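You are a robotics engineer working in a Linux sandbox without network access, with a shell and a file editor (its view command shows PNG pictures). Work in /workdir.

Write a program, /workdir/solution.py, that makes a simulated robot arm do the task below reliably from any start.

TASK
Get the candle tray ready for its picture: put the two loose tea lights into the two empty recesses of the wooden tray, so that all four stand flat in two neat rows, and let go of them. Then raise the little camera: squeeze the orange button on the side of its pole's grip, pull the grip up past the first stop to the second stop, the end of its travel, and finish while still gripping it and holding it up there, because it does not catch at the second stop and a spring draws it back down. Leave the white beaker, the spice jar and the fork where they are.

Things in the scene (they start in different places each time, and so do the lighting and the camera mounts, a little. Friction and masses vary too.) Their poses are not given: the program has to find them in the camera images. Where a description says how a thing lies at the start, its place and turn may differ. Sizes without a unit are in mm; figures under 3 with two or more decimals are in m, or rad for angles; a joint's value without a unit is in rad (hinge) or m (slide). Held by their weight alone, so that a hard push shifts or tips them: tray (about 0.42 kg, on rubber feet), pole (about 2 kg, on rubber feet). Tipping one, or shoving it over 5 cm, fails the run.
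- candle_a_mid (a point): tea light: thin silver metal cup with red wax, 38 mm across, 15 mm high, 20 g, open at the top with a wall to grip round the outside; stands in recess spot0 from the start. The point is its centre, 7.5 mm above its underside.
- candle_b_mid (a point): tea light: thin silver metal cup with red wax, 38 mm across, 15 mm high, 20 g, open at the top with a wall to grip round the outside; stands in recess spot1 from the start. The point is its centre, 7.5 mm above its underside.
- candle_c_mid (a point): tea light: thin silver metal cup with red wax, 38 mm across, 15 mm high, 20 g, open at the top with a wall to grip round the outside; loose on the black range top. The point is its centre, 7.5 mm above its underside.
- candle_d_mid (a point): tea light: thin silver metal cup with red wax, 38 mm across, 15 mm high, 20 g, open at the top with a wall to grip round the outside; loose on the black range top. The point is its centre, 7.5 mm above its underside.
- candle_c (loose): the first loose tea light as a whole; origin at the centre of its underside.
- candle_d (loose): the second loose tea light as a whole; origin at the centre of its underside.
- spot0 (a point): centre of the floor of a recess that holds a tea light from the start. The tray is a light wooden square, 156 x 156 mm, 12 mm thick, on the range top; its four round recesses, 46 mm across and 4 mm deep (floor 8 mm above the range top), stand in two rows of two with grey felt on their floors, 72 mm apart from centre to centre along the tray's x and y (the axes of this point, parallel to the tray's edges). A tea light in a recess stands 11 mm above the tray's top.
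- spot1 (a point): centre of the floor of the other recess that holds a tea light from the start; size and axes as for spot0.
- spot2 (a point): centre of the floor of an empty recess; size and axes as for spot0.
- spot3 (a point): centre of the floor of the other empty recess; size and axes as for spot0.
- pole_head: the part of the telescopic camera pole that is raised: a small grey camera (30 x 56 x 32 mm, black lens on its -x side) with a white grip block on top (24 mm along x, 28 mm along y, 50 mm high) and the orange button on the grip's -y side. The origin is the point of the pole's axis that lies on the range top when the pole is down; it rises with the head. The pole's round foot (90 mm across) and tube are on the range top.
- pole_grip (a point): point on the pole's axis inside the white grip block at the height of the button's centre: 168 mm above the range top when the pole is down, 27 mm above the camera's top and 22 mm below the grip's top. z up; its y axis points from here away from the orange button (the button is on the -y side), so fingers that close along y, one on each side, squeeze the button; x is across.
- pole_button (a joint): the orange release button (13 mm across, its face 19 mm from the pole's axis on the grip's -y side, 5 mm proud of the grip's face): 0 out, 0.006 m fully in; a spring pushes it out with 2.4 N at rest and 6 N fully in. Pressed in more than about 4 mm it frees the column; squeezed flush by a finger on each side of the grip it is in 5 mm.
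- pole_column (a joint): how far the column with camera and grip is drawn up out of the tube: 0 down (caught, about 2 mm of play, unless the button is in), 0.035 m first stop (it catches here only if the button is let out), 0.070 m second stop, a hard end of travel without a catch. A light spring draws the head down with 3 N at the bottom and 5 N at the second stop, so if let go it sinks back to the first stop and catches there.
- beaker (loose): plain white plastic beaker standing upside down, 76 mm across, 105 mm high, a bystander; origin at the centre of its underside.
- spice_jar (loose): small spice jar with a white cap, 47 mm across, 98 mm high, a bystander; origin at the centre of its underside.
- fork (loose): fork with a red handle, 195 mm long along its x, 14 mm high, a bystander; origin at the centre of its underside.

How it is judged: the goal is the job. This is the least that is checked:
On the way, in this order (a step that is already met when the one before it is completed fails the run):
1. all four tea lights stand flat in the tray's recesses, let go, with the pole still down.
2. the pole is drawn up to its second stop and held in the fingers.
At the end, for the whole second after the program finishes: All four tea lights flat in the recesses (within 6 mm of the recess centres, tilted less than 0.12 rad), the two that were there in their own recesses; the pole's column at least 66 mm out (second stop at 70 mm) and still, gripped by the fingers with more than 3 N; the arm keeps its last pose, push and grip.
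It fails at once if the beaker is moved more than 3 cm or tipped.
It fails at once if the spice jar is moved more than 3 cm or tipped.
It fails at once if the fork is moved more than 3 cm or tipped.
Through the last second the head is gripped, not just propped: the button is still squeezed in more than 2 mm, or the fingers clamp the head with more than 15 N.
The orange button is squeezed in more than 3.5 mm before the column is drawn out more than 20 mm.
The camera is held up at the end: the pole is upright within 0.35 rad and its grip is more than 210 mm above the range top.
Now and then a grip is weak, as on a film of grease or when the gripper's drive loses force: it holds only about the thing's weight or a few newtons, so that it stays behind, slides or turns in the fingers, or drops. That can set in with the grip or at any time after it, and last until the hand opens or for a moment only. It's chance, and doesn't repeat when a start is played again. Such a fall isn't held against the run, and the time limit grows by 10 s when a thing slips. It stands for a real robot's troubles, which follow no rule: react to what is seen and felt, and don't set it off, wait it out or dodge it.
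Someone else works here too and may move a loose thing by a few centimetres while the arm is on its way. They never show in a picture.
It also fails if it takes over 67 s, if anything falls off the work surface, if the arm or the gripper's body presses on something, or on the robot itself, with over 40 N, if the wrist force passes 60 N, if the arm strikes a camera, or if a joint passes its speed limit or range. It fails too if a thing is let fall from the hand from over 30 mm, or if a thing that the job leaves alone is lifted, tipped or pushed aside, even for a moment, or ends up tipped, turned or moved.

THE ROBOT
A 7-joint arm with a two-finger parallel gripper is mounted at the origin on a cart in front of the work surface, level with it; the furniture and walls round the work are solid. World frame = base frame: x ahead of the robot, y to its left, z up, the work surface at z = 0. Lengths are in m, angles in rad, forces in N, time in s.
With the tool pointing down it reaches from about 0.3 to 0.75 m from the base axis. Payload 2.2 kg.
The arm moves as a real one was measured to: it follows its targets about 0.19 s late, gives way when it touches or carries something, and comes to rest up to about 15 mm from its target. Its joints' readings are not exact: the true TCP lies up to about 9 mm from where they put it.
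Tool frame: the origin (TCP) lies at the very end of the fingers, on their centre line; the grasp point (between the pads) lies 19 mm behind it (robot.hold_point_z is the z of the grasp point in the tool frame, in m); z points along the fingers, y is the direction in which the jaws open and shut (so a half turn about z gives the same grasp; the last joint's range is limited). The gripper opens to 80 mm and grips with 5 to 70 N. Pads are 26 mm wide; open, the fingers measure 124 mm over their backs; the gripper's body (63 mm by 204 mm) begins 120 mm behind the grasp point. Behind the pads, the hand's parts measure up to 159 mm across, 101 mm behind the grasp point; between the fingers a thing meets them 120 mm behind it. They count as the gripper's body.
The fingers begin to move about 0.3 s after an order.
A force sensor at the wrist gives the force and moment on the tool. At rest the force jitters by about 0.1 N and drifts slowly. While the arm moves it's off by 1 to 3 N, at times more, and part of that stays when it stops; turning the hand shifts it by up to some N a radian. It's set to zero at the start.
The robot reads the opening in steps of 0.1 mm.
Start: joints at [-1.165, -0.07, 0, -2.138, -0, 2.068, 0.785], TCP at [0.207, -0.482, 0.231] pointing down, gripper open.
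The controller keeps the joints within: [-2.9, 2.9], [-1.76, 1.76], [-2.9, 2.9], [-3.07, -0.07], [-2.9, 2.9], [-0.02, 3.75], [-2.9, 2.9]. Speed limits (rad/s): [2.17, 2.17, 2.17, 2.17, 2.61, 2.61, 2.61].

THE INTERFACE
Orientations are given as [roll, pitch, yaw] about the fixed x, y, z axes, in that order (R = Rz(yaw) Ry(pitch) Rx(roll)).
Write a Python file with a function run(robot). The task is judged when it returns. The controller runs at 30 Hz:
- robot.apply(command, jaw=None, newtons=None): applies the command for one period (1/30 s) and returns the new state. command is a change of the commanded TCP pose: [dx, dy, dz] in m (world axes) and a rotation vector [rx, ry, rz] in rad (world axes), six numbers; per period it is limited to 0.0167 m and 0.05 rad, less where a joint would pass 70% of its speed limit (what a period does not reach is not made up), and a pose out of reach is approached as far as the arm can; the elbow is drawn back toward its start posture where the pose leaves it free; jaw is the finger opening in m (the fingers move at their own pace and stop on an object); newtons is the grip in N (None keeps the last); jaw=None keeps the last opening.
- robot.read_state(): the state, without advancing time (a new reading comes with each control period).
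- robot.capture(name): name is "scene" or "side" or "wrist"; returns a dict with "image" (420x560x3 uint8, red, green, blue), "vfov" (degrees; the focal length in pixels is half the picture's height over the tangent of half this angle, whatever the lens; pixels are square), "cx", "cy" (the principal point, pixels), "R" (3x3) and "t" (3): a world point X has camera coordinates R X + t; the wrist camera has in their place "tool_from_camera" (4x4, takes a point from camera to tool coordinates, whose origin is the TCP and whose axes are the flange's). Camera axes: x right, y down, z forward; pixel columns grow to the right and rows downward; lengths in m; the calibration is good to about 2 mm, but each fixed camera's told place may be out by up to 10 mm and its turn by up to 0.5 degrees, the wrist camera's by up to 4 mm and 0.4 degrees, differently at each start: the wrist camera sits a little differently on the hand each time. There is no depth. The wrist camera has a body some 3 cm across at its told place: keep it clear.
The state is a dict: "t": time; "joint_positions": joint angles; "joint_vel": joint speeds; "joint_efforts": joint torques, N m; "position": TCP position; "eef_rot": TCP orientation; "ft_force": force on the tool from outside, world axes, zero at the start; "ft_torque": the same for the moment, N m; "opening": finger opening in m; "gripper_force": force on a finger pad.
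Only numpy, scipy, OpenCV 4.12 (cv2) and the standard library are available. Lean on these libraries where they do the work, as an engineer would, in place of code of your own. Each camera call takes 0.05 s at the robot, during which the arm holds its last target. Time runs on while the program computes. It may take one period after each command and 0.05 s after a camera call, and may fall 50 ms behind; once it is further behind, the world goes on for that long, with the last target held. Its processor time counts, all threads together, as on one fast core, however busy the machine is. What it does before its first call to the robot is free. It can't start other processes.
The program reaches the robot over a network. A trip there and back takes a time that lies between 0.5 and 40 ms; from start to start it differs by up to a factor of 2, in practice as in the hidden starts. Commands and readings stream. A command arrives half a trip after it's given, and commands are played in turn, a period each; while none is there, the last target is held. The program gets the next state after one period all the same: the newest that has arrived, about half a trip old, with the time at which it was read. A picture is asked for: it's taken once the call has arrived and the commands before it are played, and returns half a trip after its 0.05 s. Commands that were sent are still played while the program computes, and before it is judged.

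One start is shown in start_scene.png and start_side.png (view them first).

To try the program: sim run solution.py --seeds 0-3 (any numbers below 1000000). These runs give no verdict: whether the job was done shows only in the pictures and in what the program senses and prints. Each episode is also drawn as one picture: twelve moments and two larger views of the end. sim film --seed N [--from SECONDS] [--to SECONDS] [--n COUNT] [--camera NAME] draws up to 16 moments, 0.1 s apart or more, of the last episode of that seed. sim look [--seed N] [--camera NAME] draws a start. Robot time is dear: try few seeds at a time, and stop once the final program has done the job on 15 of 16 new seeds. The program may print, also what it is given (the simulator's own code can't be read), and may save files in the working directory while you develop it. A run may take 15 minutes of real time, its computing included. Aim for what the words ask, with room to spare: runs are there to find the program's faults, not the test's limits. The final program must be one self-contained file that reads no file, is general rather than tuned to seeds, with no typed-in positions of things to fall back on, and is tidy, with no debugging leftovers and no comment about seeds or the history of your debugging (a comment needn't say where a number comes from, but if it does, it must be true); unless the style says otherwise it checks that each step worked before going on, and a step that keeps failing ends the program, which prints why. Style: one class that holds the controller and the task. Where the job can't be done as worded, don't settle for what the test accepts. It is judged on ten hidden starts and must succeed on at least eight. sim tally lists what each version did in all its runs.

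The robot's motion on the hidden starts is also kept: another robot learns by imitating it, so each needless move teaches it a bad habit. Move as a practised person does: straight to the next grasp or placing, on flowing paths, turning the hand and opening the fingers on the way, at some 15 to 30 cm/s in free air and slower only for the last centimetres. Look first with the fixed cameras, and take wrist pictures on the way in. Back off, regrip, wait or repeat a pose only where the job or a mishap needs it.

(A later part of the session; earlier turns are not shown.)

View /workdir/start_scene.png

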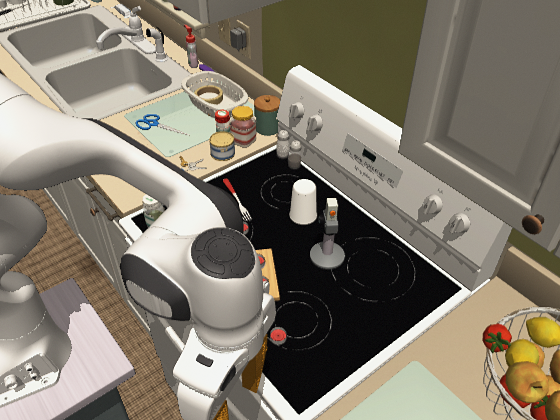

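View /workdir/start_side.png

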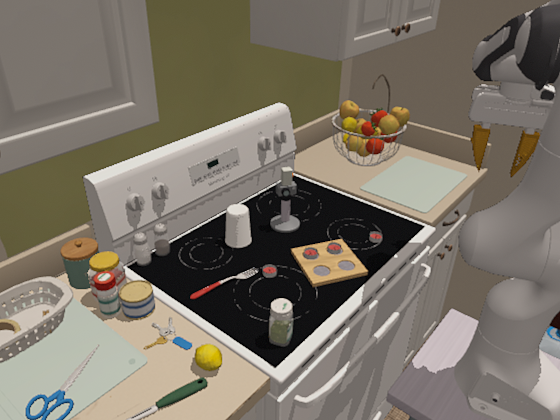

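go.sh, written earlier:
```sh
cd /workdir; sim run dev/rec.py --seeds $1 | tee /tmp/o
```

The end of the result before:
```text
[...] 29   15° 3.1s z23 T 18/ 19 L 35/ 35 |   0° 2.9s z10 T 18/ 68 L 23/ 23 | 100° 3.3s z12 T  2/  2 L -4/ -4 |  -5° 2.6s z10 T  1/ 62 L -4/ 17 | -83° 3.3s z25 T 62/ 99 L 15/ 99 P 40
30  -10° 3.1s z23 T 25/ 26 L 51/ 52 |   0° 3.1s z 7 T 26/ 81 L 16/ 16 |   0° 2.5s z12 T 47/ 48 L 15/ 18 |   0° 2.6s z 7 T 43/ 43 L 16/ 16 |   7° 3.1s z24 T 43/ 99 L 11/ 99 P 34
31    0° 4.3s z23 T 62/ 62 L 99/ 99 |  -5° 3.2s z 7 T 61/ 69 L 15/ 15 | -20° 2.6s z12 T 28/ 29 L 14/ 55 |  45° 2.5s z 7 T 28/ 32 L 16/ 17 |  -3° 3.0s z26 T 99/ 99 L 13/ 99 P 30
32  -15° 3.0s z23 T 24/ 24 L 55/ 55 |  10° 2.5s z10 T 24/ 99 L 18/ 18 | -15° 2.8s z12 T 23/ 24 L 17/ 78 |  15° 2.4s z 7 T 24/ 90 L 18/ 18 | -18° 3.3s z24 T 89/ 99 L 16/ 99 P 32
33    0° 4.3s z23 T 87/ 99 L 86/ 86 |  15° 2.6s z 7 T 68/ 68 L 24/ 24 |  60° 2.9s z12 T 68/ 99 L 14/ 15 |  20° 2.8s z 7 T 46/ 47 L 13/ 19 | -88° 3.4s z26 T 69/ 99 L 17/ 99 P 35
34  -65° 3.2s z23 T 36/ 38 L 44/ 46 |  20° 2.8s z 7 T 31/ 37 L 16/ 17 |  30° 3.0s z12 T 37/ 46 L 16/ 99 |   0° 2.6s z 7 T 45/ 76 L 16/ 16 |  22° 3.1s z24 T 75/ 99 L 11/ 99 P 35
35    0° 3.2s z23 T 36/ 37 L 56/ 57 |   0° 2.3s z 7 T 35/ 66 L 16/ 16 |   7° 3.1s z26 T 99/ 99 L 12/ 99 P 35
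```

```bash
cd /workdir && echo "{'place1':(1.05,0.2,0.046),'pull_pole1':(1.0,5,0.040),'pull_pole2':(2.1,0.07,0.034)}" > dev/fault.txt; sh dev/go.sh 41-42; python3 dev/stat.py 2>/dev/null
```

```text
seed 41: ran (34.63 s, 0.39 s of it while the program computed)
  peaks (forces smoothed over 0.04 s; joint_speed as a share of its limit): {'wrist_N': 12.15, 'joint_speed': 0.49}; upsets: ['candle_c was moved 15 mm at 6.0 s']
  printed:
    Trying again: the tea light slipped out of the fingers
    Trying again: the grip slid in the fingers
    Trying again: the grip slid in the fingers
    Done: four tea lights in the tray, camera held at the second stop.
    key 8ad7cb7b t 33.2417
seed 42: ran (35.42 s, 0.35 s of it while the program computed)
  peaks (forces smoothed over 0.04 s; joint_speed as a share of its limit): {'wrist_N': 11.83, 'joint_speed': 0.39}
  printed:
    Trying again: the tea light slipped out of the fingers
    Trying again: the tea light is not where it was let go
    Trying again: the grip slid in the fingers
    Trying again: the grip slid in the fingers
    Done: four tea lights in the tray, camera held at the second stop.
    key 8938fa1c t 34.05
seed 41 drawn, picture: /workdir/pics/film_54_41.png
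seed 42 drawn, picture: /workdir/pics/film_54_42.png
2 run
== seed 41 8ad7cb7b T 33.2
 pick   3.7s len 0.46 top 0.23 yaw  -67> -67> -67 seen ++++   stall 0.10 lift-dev  0.0 miss [ 0.2  0.  -0.2] bias r 0.3 t-0.8 z 0.2 Fz  1.5 z [4.6 4.5] wax [] drift 3 
 place  1.8s len 0.51 top 0.07 yaw  -67> -67> -67 seen -      stall 0.00 lift-dev  0.8 miss [ 1.6 -3.5 -1.7] bias r-0.1 t-1.0 z 0.3 Fz  0.4 z [] wax [] drift -1 the tea light slipped out of the fingers
 pick   2.4s len 0.23 top 0.12 yaw  -67> -52> -52 seen +++    stall 0.10 lift-dev 17.8 miss [ 0.7 -0.4 -0. ] bias r 0.3 t 0.2 z 0.4 Fz  0.7 z [4.5 3.7] wax [] drift 1 
 place  2.5s len 0.27 top 0.07 yaw  -52> -52> -52 seen -+++   stall 0.10 lift-dev  0.6 miss [ 0.4  0.1 -0.1] bias r 0.8 t-0.1 z 0.8 Fz  0.8 z [4.9 4.9] wax [-5.1 -1.1] drift 1 
      seated off 0.8 mm
 pick   2.9s len 0.31 top 0.12 yaw  -52>  18>  18 seen ++++   stall 0.13 lift-dev  1.2 miss [ 0.1  0.5 -0.3] bias r 0.4 t 0.3 z 0.4 Fz  1.9 z [5.8 5. ] wax [] drift 1 
 place  2.5s len 0.25 top 0.07 yaw   18>  -2>  -2 seen ++++   stall 0.10 lift-dev  1.2 miss [-0.2  1.3 -2.1] bias r 0.6 t 1.6 z 0.5 Fz  8.5 z [3.2 2.6] wax [-5.3 -2. ] drift 3 
      seated off 2.1 mm
 pole   3.2s len 0.44 top 0.27 yaw   -2> -60> -72 seen -+++   stall 0.07 lift-dev  0.5 miss [ 0.3 -0.2 -0.1] bias r 0.6 t 2.3 z 0.5 Fz  1.3 z [7.3 4.9] wax [] drift 1 
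      pull 1.4s width 26.3 rise 11.1 slide nan end 7.8 max 9.1 Fxy [-3.7  0.5] [-1.6 -0. ] depth [150.] the grip slid in the fingers
 pole   0.5s len 0.01 top 0.17 yaw  -72> -72> -72 seen +      stall 0.07 lift-dev  0.0 miss [ 0.7 -0.5 -0.3] bias r 0.9 t 2.1 z 0.3 Fz  0.4 z [7.3] wax [] drift 0 
      pull 2.5s width 26.1 rise 71.1 slide 8.5 end 9.1 max 10.0 Fxy [-1.   0.2] [ 1.  -0.9] depth [150. 153.] the grip slid in the fingers
 pole   1.0s len 0.04 top 0.23 yaw  -72> -72> -72 seen +      stall 0.10 lift-dev  0.0 miss [ 0.5 -0.4 -0.4] bias r 0.5 t 1.5 z 0.9 Fz  1.2 z [3.3] wax [] drift 0 
      pull 2.8s width 26.3 rise 37.3 slide nan end 12.4 max 12.8 Fxy [-4.1 -0.6] [ 1.6 -0.8] depth [152. 147.] 
== seed 42 8938fa1c T 34.0
 pick   3.9s len 0.50 top 0.23 yaw  -67> -52> -52 seen ++++   stall 0.10 lift-dev  0.0 miss [0.5 0.1 0.3] bias r 0.1 t-0.8 z-0.1 Fz  1.1 z [4.  3.3] wax [] drift 4 
 place  1.9s len 0.33 top 0.09 yaw  -52> -47> -47 seen +++    stall 0.00 lift-dev  0.5 miss [ 0.7 -1.3  1.1] bias r 0.5 t-0.3 z 0.0 Fz  0.4 z [4.2 5.2] wax [ -5.4 -25.8] drift 1 the tea light slipped out of the fingers
 pick   2.7s len 0.28 top 0.12 yaw  -47> -47> -47 seen -+++   stall 0.13 lift-dev  3.9 miss [0.5 1.  0.4] bias r 1.4 t-0.0 z 0.3 Fz  0.5 z [4.2 3.8] wax [] drift 3 
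 place  2.5s len 0.24 top 0.07 yaw  -47>-102>-102 seen -+++   stall 0.17 lift-dev  0.8 miss [-1.2 -4.6 -0.2] bias r 1.3 t 0.5 z 0.1 Fz  1.8 z [6.3 6.3] wax [-3.7  0.3] drift 2 
 pick   2.1s len 0.15 top 0.14 yaw -102>-102>-102 seen +++    stall 0.07 lift-dev  0.0 miss [0.5 0.5 0.3] bias r 0.7 t 1.4 z 0.2 Fz  0.6 z [17.5 17.5] wax [15.7 15.8] drift 1 
 place  1.8s len 0.13 top 0.07 yaw -102>-102>-102 seen ++     stall 0.13 lift-dev  1.1 miss [ 0.1  0.6 -0.3] bias r 1.1 t 2.7 z 0.6 Fz  8.6 z [6.9 2.1] wax [  1.  -31.2] drift 1 
      seated off 0.8 mm
 pole   3.1s len 0.44 top 0.26 yaw -102> -70> -69 seen -+++   stall 0.07 lift-dev  1.0 miss [ 0.2 -0.3 -0.3] bias r 0.6 t 2.8 z 0.5 Fz  0.5 z [3.2 5. ] wax [] drift 1 
      pull 1.4s width 26.1 rise 9.4 slide nan end 7.9 max 8.3 Fxy [-2.6 -0.3] [-0.3 -1.1] depth [150.5] the grip slid in the fingers
 pole   0.5s len 0.01 top 0.17 yaw  -69> -69> -69 seen +      stall 0.10 lift-dev  0.0 miss [ 0.5 -0.8  0.4] bias r 0.8 t 2.2 z 0.1 Fz  0.2 z [6.1] wax [] drift 0 
      pull 2.5s width 26.1 rise 70.7 slide 8.5 end 9.4 max 13.4 Fxy [-1.3 -0.8] [ 1.1 -0.3] depth [150.5 152.5] the grip slid in the fingers
 pole   1.0s len 0.04 top 0.23 yaw  -69> -69> -67 seen +      stall 0.07 lift-dev  0.0 miss [-0.   0.2 -0.7] bias r 0.9 t 1.1 z 0.6 Fz  0.2 z [2.8] wax [] drift 0 
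      pull 2.9s width 26.1 rise 37.3 slide nan end 11.8 max 12.2 Fxy [-1.8 -0.9] [ 1.9 -0.9] depth [148.  150.5]
```

```bash
cd /workdir && python3 dev/show.py 8938fa1c | grep -v "track_pole.*False" | sed -n '14,200p'; python3 dev/show.py 8ad7cb7b | tail -22; python3 dev/pics.py 8938fa1c 8 9 10 11 18 19 20 21 22 23 24 25 26 27 28
```

View /workdir/pics/w.png

View /workdir/pics/film_54_42.png

```text
 4.55- 4.55 pic 7 plan_path     [ 518.1 -258.7    8.3] len 0.33 top 0.09 end [567.6 -44.4  13.  -46.8] 
 5.49- 5.49 pic 8 fit_wax       [ 537.6 -183.6   96.3] [ 534.7 -199.    89.     0. ] 
 5.49- 5.49 pic 8 held_candle   [ 537.6 -183.6   96.3] [0.6 0.4 5. ] 
 5.49- 5.49 pic 8 track_tray    [ 537.6 -183.6   96.3] True [605.3 -70.8   0.5   3.7]
 5.87- 5.87 pic 9 fit_wax       [ 550.5 -103.    82.1] [ 547.8 -112.6   76.7    0. ] 
 5.87- 5.87 pic 9 held_candle   [ 550.5 -103.    82.1] [0.6 0.2 5. ] 
 5.87- 5.87 pic 9 track_tray    [ 550.5 -103.    82.1] True [604.5 -70.4   4.2   3.5]
 6.14- 6.14 pic10 fit_wax       [558.3 -61.6  69.7] [557.1 -66.5  43.9   0. ] 
 6.14- 6.14 pic10 held_candle   [558.3 -61.6  69.7] [7.8 1.1 5.1] 
 6.14- 6.14 pic10 track_tray    [558.3 -61.6  69.7] True [604.3 -69.8   5.2   3.4]
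 4.55- 6.44 pic10 approach      [564.5 -40.3  57.8] the tea light slipped out of the fingers 
 6.44- 7.28 pic10 open_hand     [562.1 -32.6  40.8] None 
 4.55- 7.28 pic10 place         [562.1 -32.6  40.8] the tea light slipped out of the fingers 
 7.68- 7.68 pic11 track_tray    [563.6 -32.5  42.1] True [603.6 -68.6   5.6   3.5]
 7.68- 7.68 pic11 fit_wax       [563.6 -32.5  42.1] [559.7 -63.5  17.8   0. ] 
 7.68- 7.68 pic11 track_candle  [563.6 -32.5  42.1] True [559.7 -63.4  17.6   0. ]
 7.28- 7.68 pic12 search_for_candles [563.6 -32.5  42.1] None 
 7.68- 7.68 pic12 plan_path     [563.6 -32.5  42.1] len 0.28 top 0.12 end [585.8 119.4  11.1 -46.8] 
 8.37- 8.37 pic13 track_candle  [570.3  -5.6  87.7] False 
 8.95- 8.95 pic14 track_candle  [583.1 109.1 111.5] True [594.7 113.5   5.6   0. ]
 9.29- 9.29 pic16 track_candle  [585.1 116.6  72.1] True [593.8 114.9   4.2   0. ]
 9.73- 9.73 pic17 track_candle  [592.5 114.8  37.9] True [593.  115.9   3.8   0. ]
 7.68-10.40 pic17 approach      [592.5 115.9  11.6] None 
10.40-11.07 pic17 close_hand    [592.6 115.2   8.9] 33.221000000000004 
 7.68-11.07 pic17 pick          [592.6 115.2   8.9] None 
11.07-11.07 pic17 plan_path     [592.6 115.2   8.9] len 0.24 top 0.07 end [ 565.5  -34.8   18.6 -101.8] 
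11.74-11.74 pic18 fit_wax       [593.2  97.3  60.1] [593.1 104.2  49.9   0. ] 
11.74-11.74 pic18 held_candle   [593.2  97.3  60.1] [-0.9  0.3  5. ] 
11.74-11.74 pic18 track_tray    [593.2  97.3  60.1] False 
12.09-12.09 pic19 fit_wax       [583.3  56.5  68.1] [584.3  61.8  65.1   0. ] 
12.09-12.09 pic19 held_candle   [583.3  56.5  68.1] [-1.   0.3  5. ] 
12.09-12.09 pic19 track_tray    [583.3  56.5  68.1] True [601.9 -68.8   6.2   2.8]
12.63-12.63 pic20 fit_wax       [571.1  -7.1  72.2] [572.5   1.6  68.4   0. ] 
12.63-12.63 pic20 held_candle   [571.1  -7.1  72.2] [-1.1  0.3  5. ] 
12.63-12.63 pic20 track_tray    [571.1  -7.1  72.2] True [603.9 -68.7   6.3   3.6]
13.14-13.14 pic21 fit_wax       [565.  -37.7  45.9] [564.8 -36.7  46.3   0. ] 
13.14-13.14 pic21 held_candle   [565.  -37.7  45.9] [-1.   0.2  5. ] 
13.14-13.14 pic21 track_tray    [565.  -37.7  45.9] True [603.7 -68.5   6.3   3.4]
11.07-13.61 pic21 approach      [566.4 -31.6  30.6] None 
13.61-14.11 pic21 open_hand     [566.7 -33.4  30.8] None 
14.18-14.18 pic22 track_tray    [566.6 -35.3  30.8] True [603.5 -68.    6.4   3.4]
14.18-14.18 pic22 track_candle  [566.6 -35.3  30.8] False 
11.07-14.18 pic22 place         [566.6 -35.3  30.8] the tea light is not where it was let go 
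14.59-14.59 pic23 track_tray    [566.4 -36.4  30.7] True [603.6 -68.1   6.5   3.4]
14.59-14.59 pic23 fit_wax       [566.4 -36.4  30.7] [559.5 -64.   17.7   0. ] 
14.59-14.59 pic23 track_candle  [566.4 -36.4  30.7] True [559.4 -64.1  18.5   0. ]
15.65-15.65 pic26 track_tray    [568.3 -36.1 126.6] True [604.  -70.5   5.5   3.3]
15.65-15.65 pic26 fit_wax       [568.3 -36.1 126.6] [560.3 -65.7  14.1   0. ] 
15.65-15.65 pic26 track_candle  [568.3 -36.1 126.6] True [560.1 -66.2  17.5   0. ]
14.18-15.65 pic28 search_for_candles [568.3 -36.1 126.6] None 
15.65-15.65 pic28 plan_path     [568.3 -36.1 126.6] len 0.15 top 0.14 end [ 560.1  -66.2   23.  -101.8] 
16.33-16.33 pic29 fit_wax       [564.6 -58.6 133.9] [560.3 -65.7  13.8   0. ] 
16.33-16.33 pic29 track_candle  [564.6 -58.6 133.9] True [560.  -66.4  17.5   0. ]
16.81-16.81 pic30 fit_wax       [559.4 -66.2  76.4] [560.4 -64.9  15.7   0. ] 
16.81-16.81 pic30 track_candle  [559.4 -66.2  76.4] True [560.1 -65.4  17.5   0. ]
17.06-17.06 pic31 fit_wax       [559.8 -66.5  53.7] [560.1 -64.4  15.8   0. ] 
17.06-17.06 pic31 track_candle  [559.8 -66.5  53.7] True [559.9 -64.9  17.5   0. ]
15.65-17.79 pic31 approach      [559.4 -65.3  25.1] None 
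17.79-18.53 pic32 close_hand    [559.4 -65.3  22.7] 33.082 
15.65-18.53 pic32 pick          [559.4 -65.3  22.7] None 
18.53-18.53 pic32 plan_path     [559.4 -65.3  22.7] len 0.13 top 0.07 end [ 570.2 -108.6   18.7 -101.8] 
18.98-18.98 pic33 fit_wax       [559.8 -65.1  39.1] [559.8 -63.9  28.2   0. ] 
18.98-18.98 pic33 held_candle   [559.8 -65.1  39.1] [-1.2  0.3  5.2] 
18.98-18.98 pic33 track_tray    [559.8 -65.1  39.1] True [603.9 -68.6   6.9   3.4]
19.68-19.68 pic34 fit_wax       [ 568.3 -110.9   46.3] [ 568.  -110.1   47.3    0. ] 
19.68-19.68 pic34 held_candle   [ 568.3 -110.9   46.3] [-1.2  0.3  5.2] 
19.68-19.68 pic34 track_tray    [ 568.3 -110.9   46.3] True [603.4 -68.4   2.1   4. ]
19.68-19.68 pic34 fit_wax       [ 568.3 -110.9   46.3] [564.9 -41.7  15.1   0. ] 
19.68-19.68 pic34 track_candle  [ 568.3 -110.9   46.3] True [565.5 -38.5  10.1   0. ]
18.53-20.38 pic34 approach      [ 569.8 -108.7   18.2] None 
20.38-20.88 pic34 open_hand     [ 570.  -108.6   18.6] None 
20.96-20.96 pic35 track_tray    [ 570.  -108.4   18.6] True [602.8 -68.    2.7   4.6]
20.96-20.96 pic35 fit_wax       [ 570.  -108.4   18.6] [ 569.9 -107.4   13.6    0. ] 
20.96-20.96 pic35 track_candle  [ 570.  -108.4   18.6] True [ 570.4 -106.3   10.7    0. ]
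18.53-20.96 pic35 place         [ 570.  -108.4   18.6] None 
20.96-20.96 pic35 plan_path     [ 570.  -108.4   18.6] len 0.44 top 0.26 end [ 646.3 -275.   151.5  -70. ] 
22.22-22.22 pic37 track_pole    [ 643.8 -178.9  202.3] True [ 634.4 -270.2    3.5  291.8]
23.13-23.13 pic38 track_pole    [ 634.1 -271.6  203.8] True [ 635.2 -271.2    3.2  292.1]
23.34-23.34 pic39 track_pole    [ 634.4 -270.5  186.6] True [ 635.3 -271.1    5.   291.1]
20.96-24.07 pic39 approach      [ 635.2 -270.8  158.4] None 
20.96-24.07 pic39 reach_pole    [ 635.2 -270.8  158.4] None 
24.07-24.88 pic39 close_hand    [ 635.5 -270.5  156.2] 26.131999999999998 
24.88-24.95 pic40 head_depth    [ 635.5 -270.5  156.2] 150.5 
24.07-25.45 pic40 pull_pole     [ 635.7 -270.6  165.7] the grip slid in the fingers 
25.45-25.95 pic40 open_hand     [ 632.6 -269.4  169.1] None 
25.45-26.23 pic41 let_go_of_pole [ 636.1 -270.9  166.3] None 
26.23-26.23 pic41 plan_path     [ 636.1 -270.9  166.3] len 0.01 top 0.17 end [ 635.3 -271.1  156.   -68.9] 
26.30-26.30 pic42 track_pole    [ 636.8 -271.2  165.8] True [ 635.1 -271.2    6.1  291.4]
26.23-26.77 pic42 approach      [ 635.3 -270.6  159.5] None 
26.23-26.77 pic42 reach_pole    [ 635.3 -270.6  159.5] None 
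26.77-27.57 pic42 close_hand    [ 635.3 -270.1  156.5] 26.131999999999998 
27.57-27.65 pic43 head_depth    [ 635.3 -270.1  156.5] 152.5 
26.77-29.25 pic43 pull_pole     [ 634.6 -270.1  227.2] the grip slid in the fingers 
29.25-29.92 pic43 open_hand     [ 635.1 -271.1  223.7] None 
29.25-30.19 pic44 let_go_of_pole [ 635.4 -271.2  225.6] None 
30.19-30.19 pic44 plan_path     [ 635.4 -271.2  225.6] len 0.04 top 0.23 end [ 635.1 -271.2  192.1  -68.6] 
30.27-30.27 pic45 track_pole    [ 635.5 -271.3  226.6] True [ 634.8 -270.9    2.8  292.8]
30.19-31.17 pic45 approach      [ 635.1 -271.4  191.2] None 
30.19-31.17 pic45 reach_pole    [ 635.1 -271.4  191.2] None 
31.17-31.97 pic45 close_hand    [ 635.  -270.6  185.9] 26.131999999999998 
31.97-32.04 pic46 head_depth    [ 635.2 -270.7  183.6] 148.0 
33.98-34.05 pic47 head_depth    [ 634.8 -270.7  226.9] 150.5 
31.17-34.05 pic47 pull_pole     [ 634.8 -270.7  226.9] None 
23.32-24.12 pic31 close_hand    [ 714.9 -120.7  155.8] 26.271 
24.12-24.18 pic32 head_depth    [ 714.9 -120.7  155.7] 150.0 
23.32-24.68 pic32 pull_pole     [ 714.8 -120.8  166.9] the grip slid in the fingers 
24.68-25.18 pic32 open_hand     [ 711.5 -120.1  169.7] None 
24.68-25.45 pic33 let_go_of_pole [ 715.2 -120.5  167.5] None 
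25.45-25.45 pic33 plan_path     [ 715.2 -120.5  167.5] len 0.01 top 0.17 end [ 714.6 -120.7  155.9  -72.5] 
25.52-25.52 pic34 track_pole    [ 715.9 -120.7  167. ] True [ 714.5 -121.6    7.3  288.3]
25.45-25.99 pic34 approach      [ 714.5 -121.1  160.6] None 
25.45-25.99 pic34 reach_pole    [ 714.5 -121.1  160.6] None 
25.99-26.79 pic34 close_hand    [ 714.9 -120.7  158.3] 26.131999999999998 
26.79-26.86 pic35 head_depth    [ 714.9 -120.7  158.3] 153.0 
25.99-28.49 pic35 pull_pole     [ 714.  -121.   229.3] the grip slid in the fingers 
28.49-29.12 pic35 open_hand     [ 714.  -121.5  226.9] None 
28.49-29.40 pic36 let_go_of_pole [ 715.5 -121.9  228. ] None 
29.40-29.40 pic36 plan_path     [ 715.5 -121.9  228. ] len 0.04 top 0.23 end [ 714.5 -121.6  193.3  -71.8] 
29.47-29.47 pic37 track_pole    [ 715.8 -121.9  228.7] True [ 714.4 -120.8    3.3  288. ]
29.40-30.40 pic37 approach      [ 714.2 -120.8  192.1] None 
29.40-30.40 pic37 reach_pole    [ 714.2 -120.8  192.1] None 
30.40-31.20 pic37 close_hand    [ 714.5 -120.5  186.1] 26.271 
31.20-31.27 pic38 head_depth    [ 714.6 -120.4  184. ] 152.0 
33.17-33.24 pic39 head_depth    [ 714.2 -120.5  227.1] 147.0 
30.40-33.24 pic39 pull_pole     [ 714.2 -120.5  227.1] None
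```

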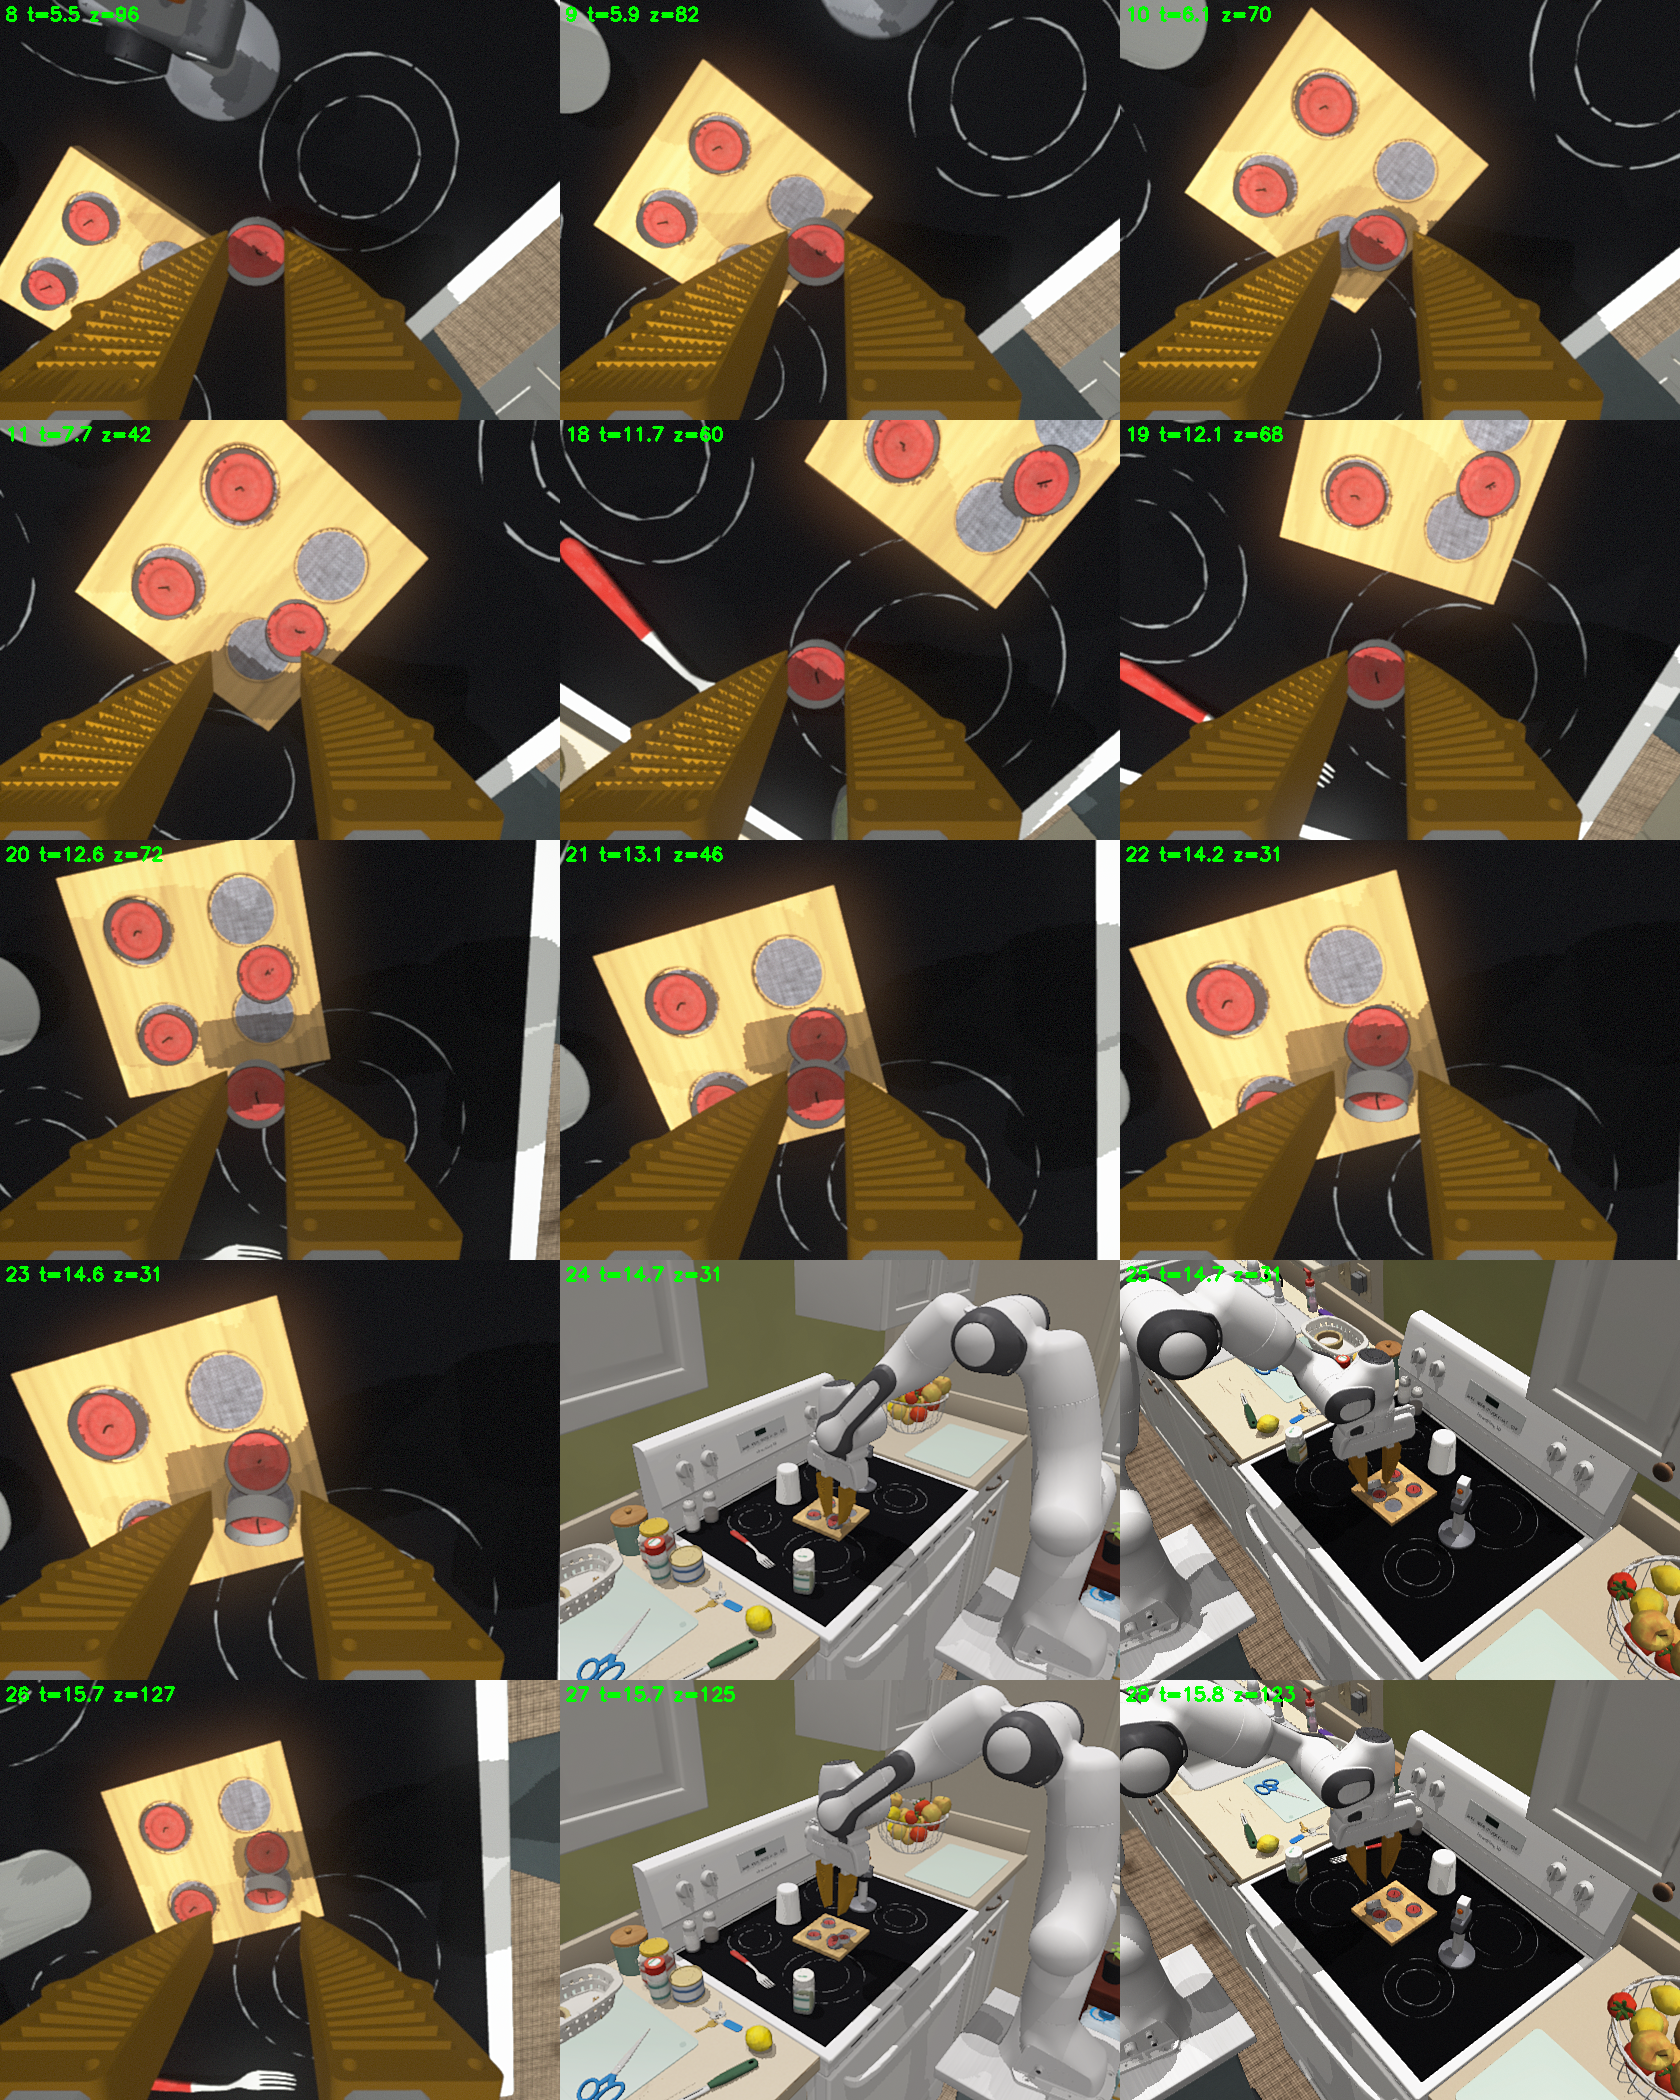

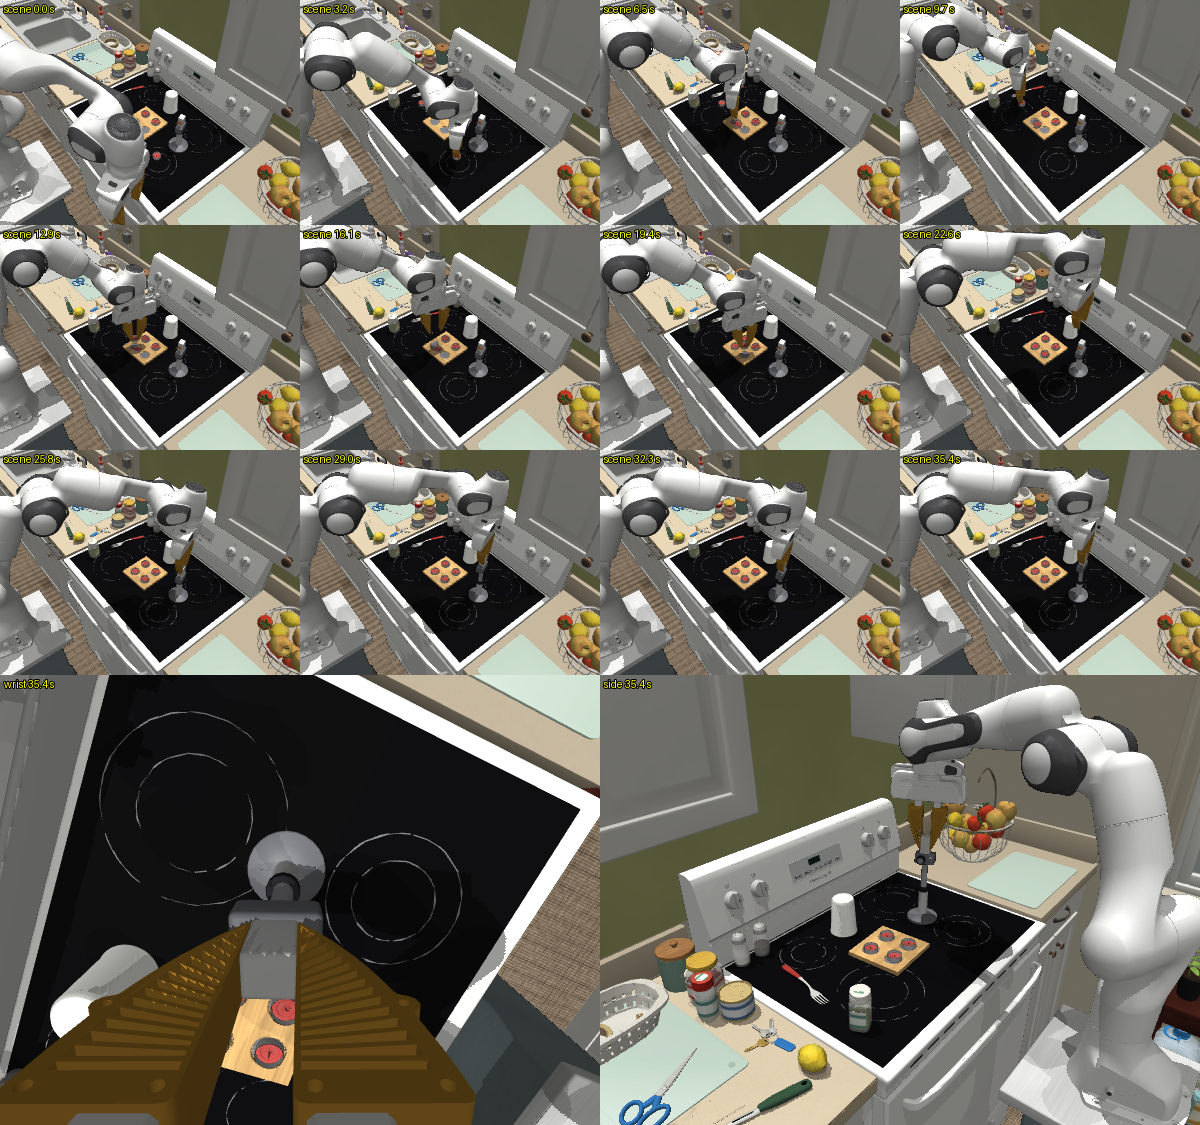

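```bash
cd /workdir && PYTHONPATH=$PYTHONPATH:dev python3 - <<'E'
import ed
from ed import rep,between,save
between('''
    def head_depth(self):''','''

def run(robot)''','')
rep('''        depth = self.head_depth()
''','')
rep('''                slid = self.head_depth() - depth
                return None if left + slid < 0.004 else f"the grip slid {slid * 1000:.0f} mm in the fingers"
''','''                return None
''')
rep('heights, loads = [ref[2]] * 9, []','heights, loads, sliding = [ref[2]] * 9, [], []')
rep('''                loads.append(load)
            press = load - np.median(loads[-12:])
''','''                loads.append(load)
                sliding.append(np.median(loads[-12:]))
            # A slip lowers the load; when the grip bites again, that must not pass for the stop
            press = load - max(sliding[-1], max(sliding) - 1.5)
''')
rep('''                    rest, _ = shortest(spot, [c for c in candles if c is not candle], recesses - {recess})
                    legs = np.linalg.norm([candle.pose[:2] - here, candle.pose[:2] - spot], axis=1)
                    rounds.append((legs.sum() + rest, (candle, recess)))
''','''                    others = [c for c in candles if c is not candle]
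                    in_the_way = sum(np.linalg.norm(c.pose[:2] - spot) < 0.06 for c in others)
                    legs = np.linalg.norm([candle.pose[:2] - here, candle.pose[:2] - spot], axis=1)
                    rest, _ = shortest(spot, others, recesses - {recess})
                    rounds.append((legs.sum() + rest + in_the_way, (candle, recess)))
''')
rep('"""The tea light and recess that begin the shortest round through the rest of the job."""','"""The tea light and recess that begin the shortest round in which no tea light is in the way."""')
rep('''            self.move_straight(np.r_[vantage, np.clip(self.ref[3], -1.3, 1.3) if vantage[2] == OVERHEAD else self.ref[3]])
''','''            if not np.allclose(vantage, self.ref[:3]):
                yaw = np.clip(self.ref[3], -1.3, 1.3) if vantage[2] == OVERHEAD else self.ref[3]
                self.move_straight(np.r_[vantage, yaw])
''')
rep('''            found = offsets[2 + peak] + np.clip(0.25 * (after - before) / np.maximum(2 * top - before - after, 1e-6), -1, 1)
''','''            sharpness = np.maximum(2 * top - before - after, 1e-6)
            found = offsets[2 + peak] + np.clip(0.25 * (after - before) / sharpness, -1, 1)
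''')
rep('''                     ("lit", -1.5, self.ring(0.055, 0.003, 14, 2.7)), ("lit", -0.7, flanks(0.024, (0.045, 0.055, 0.065)))],
''','''                     ("lit", -1.5, self.ring(0.055, 0.003, 14, 2.7)),
                     ("lit", -0.7, flanks(0.024, (0.045, 0.055, 0.065)))],
''')
rep('''        template = [("wax", 2, line(-0.092, -0.025)), ("lit", 1, line(0, 0.092)), ("wood", -1, line(-0.09, 0.09)),
                    ("wax", -1, np.vstack([line(-0.09, -0.03, 0.014), line(-0.09, -0.03, -0.014), line(-0.12, -0.104)]))]
''','''        round_handle = np.vstack([line(-0.09, -0.03, 0.014), line(-0.09, -0.03, -0.014), line(-0.12, -0.104)])
        template = [("wax", 2, line(-0.092, -0.025)), ("wax", -1, round_handle),
                    ("lit", 1, line(0, 0.092)), ("wood", -1, line(-0.09, 0.09))]
''')
rep('''        handles = [self.placed(t.pose, np.linspace([-0.095, 0, 0], [-0.02, 0, 0], 9)) for t in self.things if t.kind == "fork"]
''','''        handle = np.linspace([-0.095, 0, 0], [-0.02, 0, 0], 9)
        handles = [self.placed(t.pose, handle) for t in self.things if t.kind == "fork"]
''')
rep('''        pose, _ = self.match_pole_head(view, self.grid(pose, 0.012 if self.pole.seen else 0.027, 0.003, pose[3] + yaws))
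''','''        radius = 0.012 if self.pole.seen else 0.027
        pose, _ = self.match_pole_head(view, self.grid(pose, radius, 0.003, pose[3] + yaws))
''')
save()
E
sed -i 's/ head_depth//' dev/rec.py; echo "{}" > dev/fault.txt; awk 'length>120{print FILENAME": "FNR": "length}' solution.py; for c in $(sed -n 1,85p solution.py | grep -o '\b[A-Z][A-Z_]\{2,\}\b' | sort -u); do n=$(grep -c "\b$c\b" solution.py); [ $n -lt 2 ] && echo unused $c; done; for f in $(grep -o 'def [a-z_]*' solution.py | cut -c5-); do n=$(grep -c "\b$f\b" solution.py); [ $n -lt 2 ] && echo unused $f; done; sed -n 108,365p solution.py; tail -20 solution.py
```

```text
unused __init__
        self.tray = self.pole = self.range_top = self.side_camera = None
        self.seated = {}                # recess number -> the tea light in it
        self.pole_lift = 0.0

    # ------------------------------------------------------------------ task

    def run(self):
        try:
            self.survey()
            self.fill_tray()
            self.raise_pole()
            print("Done: four tea lights in the tray, camera held at the second stop.")
        except RuntimeError as reason:
            print("Stopped:", reason)

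    def fill_tray(self):
        failures, last_trouble = 0, None
        while len(self.seated) < len(RECESSES):
            if not self.loose_candles():
                self.search_for_candles()
                continue
            candle, recess = self.next_job()
            trouble = self.pick(candle) or self.place(candle, recess)
            if trouble:
                failures += 1
                if failures > ATTEMPTS:
                    raise RuntimeError(f"the tea lights keep failing; last time {trouble}")
                print("Trying again:", trouble)
                self.search_for_candles(lowest=0.12 if trouble == last_trouble else 0.0)
            last_trouble = trouble

    def loose_candles(self):
        return [t for t in self.things if t.kind == "candle" and not any(t is s for s in self.seated.values())]

    def recess_position(self, recess):
        return self.placed(self.tray.pose, RECESSES)[recess]

    def next_job(self):
        """The tea light and recess that begin the shortest round in which no tea light is in the way."""
        def shortest(here, candles, recesses):
            if not candles or not recesses:
                return np.linalg.norm(here - self.pole.pose[:2]), None
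            rounds = []
            for candle in candles:
                for recess in recesses:
                    spot = self.recess_position(recess)[:2]
                    others = [c for c in candles if c is not candle]
                    in_the_way = sum(np.linalg.norm(c.pose[:2] - spot) < 0.06 for c in others)
                    legs = np.linalg.norm([candle.pose[:2] - here, candle.pose[:2] - spot], axis=1)
                    rest, _ = shortest(spot, others, recesses - {recess})
                    rounds.append((legs.sum() + rest + in_the_way, (candle, recess)))
            return min(rounds, key=lambda r: r[0])
        return shortest(self.ref[:2], self.loose_candles(), set(range(len(RECESSES))) - set(self.seated))[1]

    def pick(self, candle):
        """Grasp a tea light. Returns what went wrong, or None."""
        def grasp_pose(yaw):
            position = candle.pose[:3] + [0, 0, CANDLE_GRASP_Z]
            ignored = [candle, self.tray] if self.on_tray(position) else [candle]
            return np.r_[position, self.clearest_yaw(position, yaw, ignored)]

        def look(view, goal):
            if not self.tray.seen:
                self.track_tray(view)
            if not self.pole.seen:
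                self.track_pole(view)
            if not self.track_candle(view, candle):
                return None
            if self.candles_missing():
                self.add_candles(view)
            if np.linalg.norm(candle.pose[:2] - goal[:2]) > 0.008:
                self.align_map_at(candle)
                return grasp_pose(goal[3])
            return np.r_[candle.pose[:3] + [0, 0, CANDLE_GRASP_Z], goal[3]]

        trouble = self.approach(grasp_pose(self.ref[3]), look, CANDLE_JAW, above=0.13, guard=0.025,
                                tolerance=0.003, touch=(0.005, 0.004))
        if not trouble:
            if self.candles_missing():
                self.add_candles(self.fixed_view("scene"))
            width = self.close_hand(CANDLE_GRIP)
            if CANDLE_FELT[0] < width < CANDLE_FELT[1]:
                return None
            trouble = f"the fingers closed to {width * 1000:.0f} mm"
            self.open_hand(CANDLE_JAW)
        return f"no grasp of the tea light: {trouble}"

    def place(self, candle, recess):
        """Carry the held tea light to a recess and let go. Returns what went wrong, or None."""
        self.forget(candle)
        hang = np.array([0, 0, CANDLE_GRASP_Z - self.miss[2]])      # its underside in the tool frame

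        def release_position(yaw):
            return self.recess_position(recess) - self.downward(yaw).apply(hang)

        def look(view, goal):
            nonlocal recess
            held = self.held_candle(view, hang)
            if held is not None:
                hang[:] = held
            self.blank_out(view, hang + np.vstack([self.ring(0.02, 0), self.ring(0.02, -CANDLE_H)]))
            # If even a still picture does not show the tray, go by its last sighting
            if not self.track_tray(view) and (self.pace > 0.005 or not self.tray.seen):
                return None
            if self.candles_missing(in_hand=1):
                self.add_candles(view)
            if recess in self.seated:
                recess = min(set(range(len(RECESSES))) - set(self.seated))
            return np.r_[release_position(goal[3]), goal[3]]

        def holding():
            return self.state["opening"] > CANDLE_FELT[0] - 0.005

        yaw = self.clearest_yaw(release_position(0), self.ref[3], [self.tray])
        trouble = self.approach(np.r_[release_position(yaw), yaw], look, self.jaw, above=0.06,
                                guard=0.012, tolerance=0.0017, touch=(0.02, 0), holding=holding)
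        if trouble and holding():
            raise RuntimeError(f"cannot set the tea light down: {trouble}")
        self.open_hand(CANDLE_JAW)
        if trouble:
            return trouble
        candle.pose[:3] = self.recess_position(recess)
        view = self.wrist_view()
        self.track_tray(view)
        if not self.track_candle(view, candle):
            return "the tea light is not where it was let go"
        self.things.append(candle)
        return None if self.note_if_seated(candle) else "the tea light is not flat in its recess"

    def on_tray(self, point):
        return abs(self.seen_from(self.tray.pose, point)[:2]).max() < TRAY_HALF

    def nearest_recess(self, pose):
        gaps = np.linalg.norm(self.placed(self.tray.pose, RECESSES)[:, :2] - pose[:2], axis=1)
        return int(gaps.argmin()), gaps.min()

    def note_if_seated(self, candle, within=SEATED_WITHIN):
        recess, gap = self.nearest_recess(candle.pose)
        if gap < within:
            self.seated[recess] = candle
            candle.pose[:3] = self.recess_position(recess)
        return gap < within

    def forget(self, thing):
        self.things = [t for t in self.things if t is not thing]

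    def search_for_candles(self, lowest=0.0):
        """Find the loose tea lights afresh: from here, from higher up, then behind the tall things."""
        here = max(self.ref[2], lowest)
        vantages = [np.r_[self.ref[:2], z] for z in [here] + [z for z in (0.12, OVERHEAD) if z > here + 0.01]]
        for thing in self.things[::-1]:
            if thing.kind in ("jar", "pole"):
                behind = (thing.pose[:3] - self.side_camera)[:2]
                vantages.append(np.r_[thing.pose[:2] + 0.09 * behind / np.linalg.norm(behind), OVERHEAD])
        for vantage in vantages:
            if vantage[2] == OVERHEAD and self.loose_candles():
                return
            if not np.allclose(vantage, self.ref[:3]):
                yaw = np.clip(self.ref[3], -1.3, 1.3) if vantage[2] == OVERHEAD else self.ref[3]
                self.move_straight(np.r_[vantage, yaw])
            for candle in self.loose_candles():
                self.forget(candle)
            view = self.wrist_view()
            self.track_tray(view)
            self.add_candles(view)
            for name in ("side", "scene"):
                if self.candles_missing():
                    self.add_candles(self.fixed_view(name))
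            if not self.candles_missing():
                return
        if not self.loose_candles():
            raise RuntimeError("no camera shows another upright tea light")

    def candles_missing(self, in_hand=0):
        return len(self.seated) + len(self.loose_candles()) + in_hand < len(RECESSES)

    def raise_pole(self):
        for attempt in range(ATTEMPTS):
            if attempt:
                print("Trying again:", trouble)
                self.let_go_of_pole()
            trouble = self.reach_pole() or self.pull_pole()
            if not trouble:
                return
        raise RuntimeError(f"the pole keeps failing; last time {trouble}")

    def reach_pole(self):
        """Bring the open fingers round the grip, one over its button. Returns what went wrong, or None."""
        def grasp_pose(yaw):
            position = self.pole.pose[:3] + [0, 0, POLE_GRASP_Z + self.pole_lift]
            turns = self.reachable_yaws(position, self.pole.pose[3] + np.pi * np.arange(-3, 4))
            return np.r_[position, turns[np.argmin(abs(turns - yaw))]]

        def look(view, goal):
            return grasp_pose(goal[3]) if self.track_pole(view) else None

        trouble = self.approach(grasp_pose(self.ref[3]), look, POLE_JAW, above=0.11, guard=0.055,
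                                tolerance=0.004, touch=(0.004, 0.004), straight=0.05)
        return trouble and f"no grasp of the pole: {trouble}"

    def pull_pole(self):
        """Squeeze the button, pull up until the second stop is felt and hold. Returns what went wrong, or None."""
        rest, stop_z = self.force(4)[2], self.ref[2] + SECOND_STOP - self.pole_lift
        width = self.close_hand(POLE_GRIP)
        if not GRIP_FELT[0] < width < GRIP_FELT[1]:
            return f"the button is not flush: the fingers closed to {width * 1000:.1f} mm"
        ref, speed, held = self.ref.copy(), 0.0, 0.0
        heights, loads, sliding = [ref[2]] * 9, [], []
        for _ in range(int(5 / DT)):
            load = rest - self.force(4)[2]
            left = stop_z - self.state["position"][2]
            if abs(self.state["opening"] - width) > 0.0015 or left < -0.010:
                return "the grip slid in the fingers"
            if load > PULL_LIMIT and left > 0.004:
                return "the column does not come free"
            if left > 0.003 or not loads:
                loads.append(load)
                sliding.append(np.median(loads[-12:]))
            # A slip lowers the load; when the grip bites again, that must not pass for the stop
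            press = load - max(sliding[-1], max(sliding) - 1.5)
            at_stop = left < 0.004 and press > STOP_PRESS / 2 and self.state["gripper_force"] > POLE_GRIP / 2
            held = held + DT if at_stop else 0.0
            if held > 0.5:
                return None
            if at_stop:
                speed = 0.003 * (STOP_PRESS - press)
            else:
                unplayed = ref[2] - heights[-9]
                speed = min(speed + ACCEL * DT, np.clip(5 * (left - unplayed), 0.018, 0.12))
            ref[2] += speed * DT
            heights.append(ref[2])
            self.tick(ref, adapt=(1, 1, 0, 1, 1, 1))
        return "the column did not come up to the second stop"

    def let_go_of_pole(self):
        """Set the head down if it is still in the fingers, open, and see at which stop it rests."""
        ref = self.ref.copy()
        while (GRIP_FELT[0] < self.state["opening"] < GRIP_FELT[1] and self.force(3)[2] < -2.0
               and ref[2] > self.pole.pose[2] + POLE_GRASP_Z):
            ref[2] -= 0.08 * DT
            self.tick(ref, adapt=(1, 1, 0, 1, 1, 1))
        self.ref[2] = self.state["position"][2]
        self.open_hand(POLE_JAW)
        self.pause(0.2)
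        view = self.wrist_view()
        self.pole_lift = max((0.0, FIRST_STOP), key=lambda lift: self.match_pole_head(
            view, self.grid(self.pole.pose + [0, 0, lift, 0], 0.003, 0.003, self.pole.pose[3:]))[1])

    # ------------------------------------------------------------------ controller

    @staticmethod
    def downward(yaw):
        return Rotation.from_euler("xyz", [np.pi, 0, yaw])

    @staticmethod
    def jacobians(joints):
        """The Jacobians of the flange and of the TCP."""
        frame, axes, origins = np.eye(4), [], []
        shown = (abs(passing[..., :2]) > [0.014, 0.017]).any(axis=2).all(axis=0)
        return np.vstack([grip, body[shown]]), np.vstack([grip_normals, body_normals[shown]])

    def track_pole(self, view):
        pose = self.pole.pose + [0, 0, self.pole_lift, 0]
        if not self.in_view(view, pose[:3] + [0, 0, GRIP_TOP], 40):
            return False
        yaws = np.radians(np.arange(-8, 9, 8) if self.pole.seen else np.arange(-48, 49, 8))
        radius = 0.012 if self.pole.seen else 0.027
        pose, _ = self.match_pole_head(view, self.grid(pose, radius, 0.003, pose[3] + yaws))
        pose, share, errors = self.fit_edges(view, pose, self.head_edges, [("grey", 5), ("grey", 3), ("grey", 2)],
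                                             signed=False)
        if share < 0.6 or errors[:3].max() > 0.003:
            return False
        self.sighted(self.pole, pose - [0, 0, self.pole_lift, 0])
        return True


def run(robot):
    CandleTrayTask(robot).run()
```

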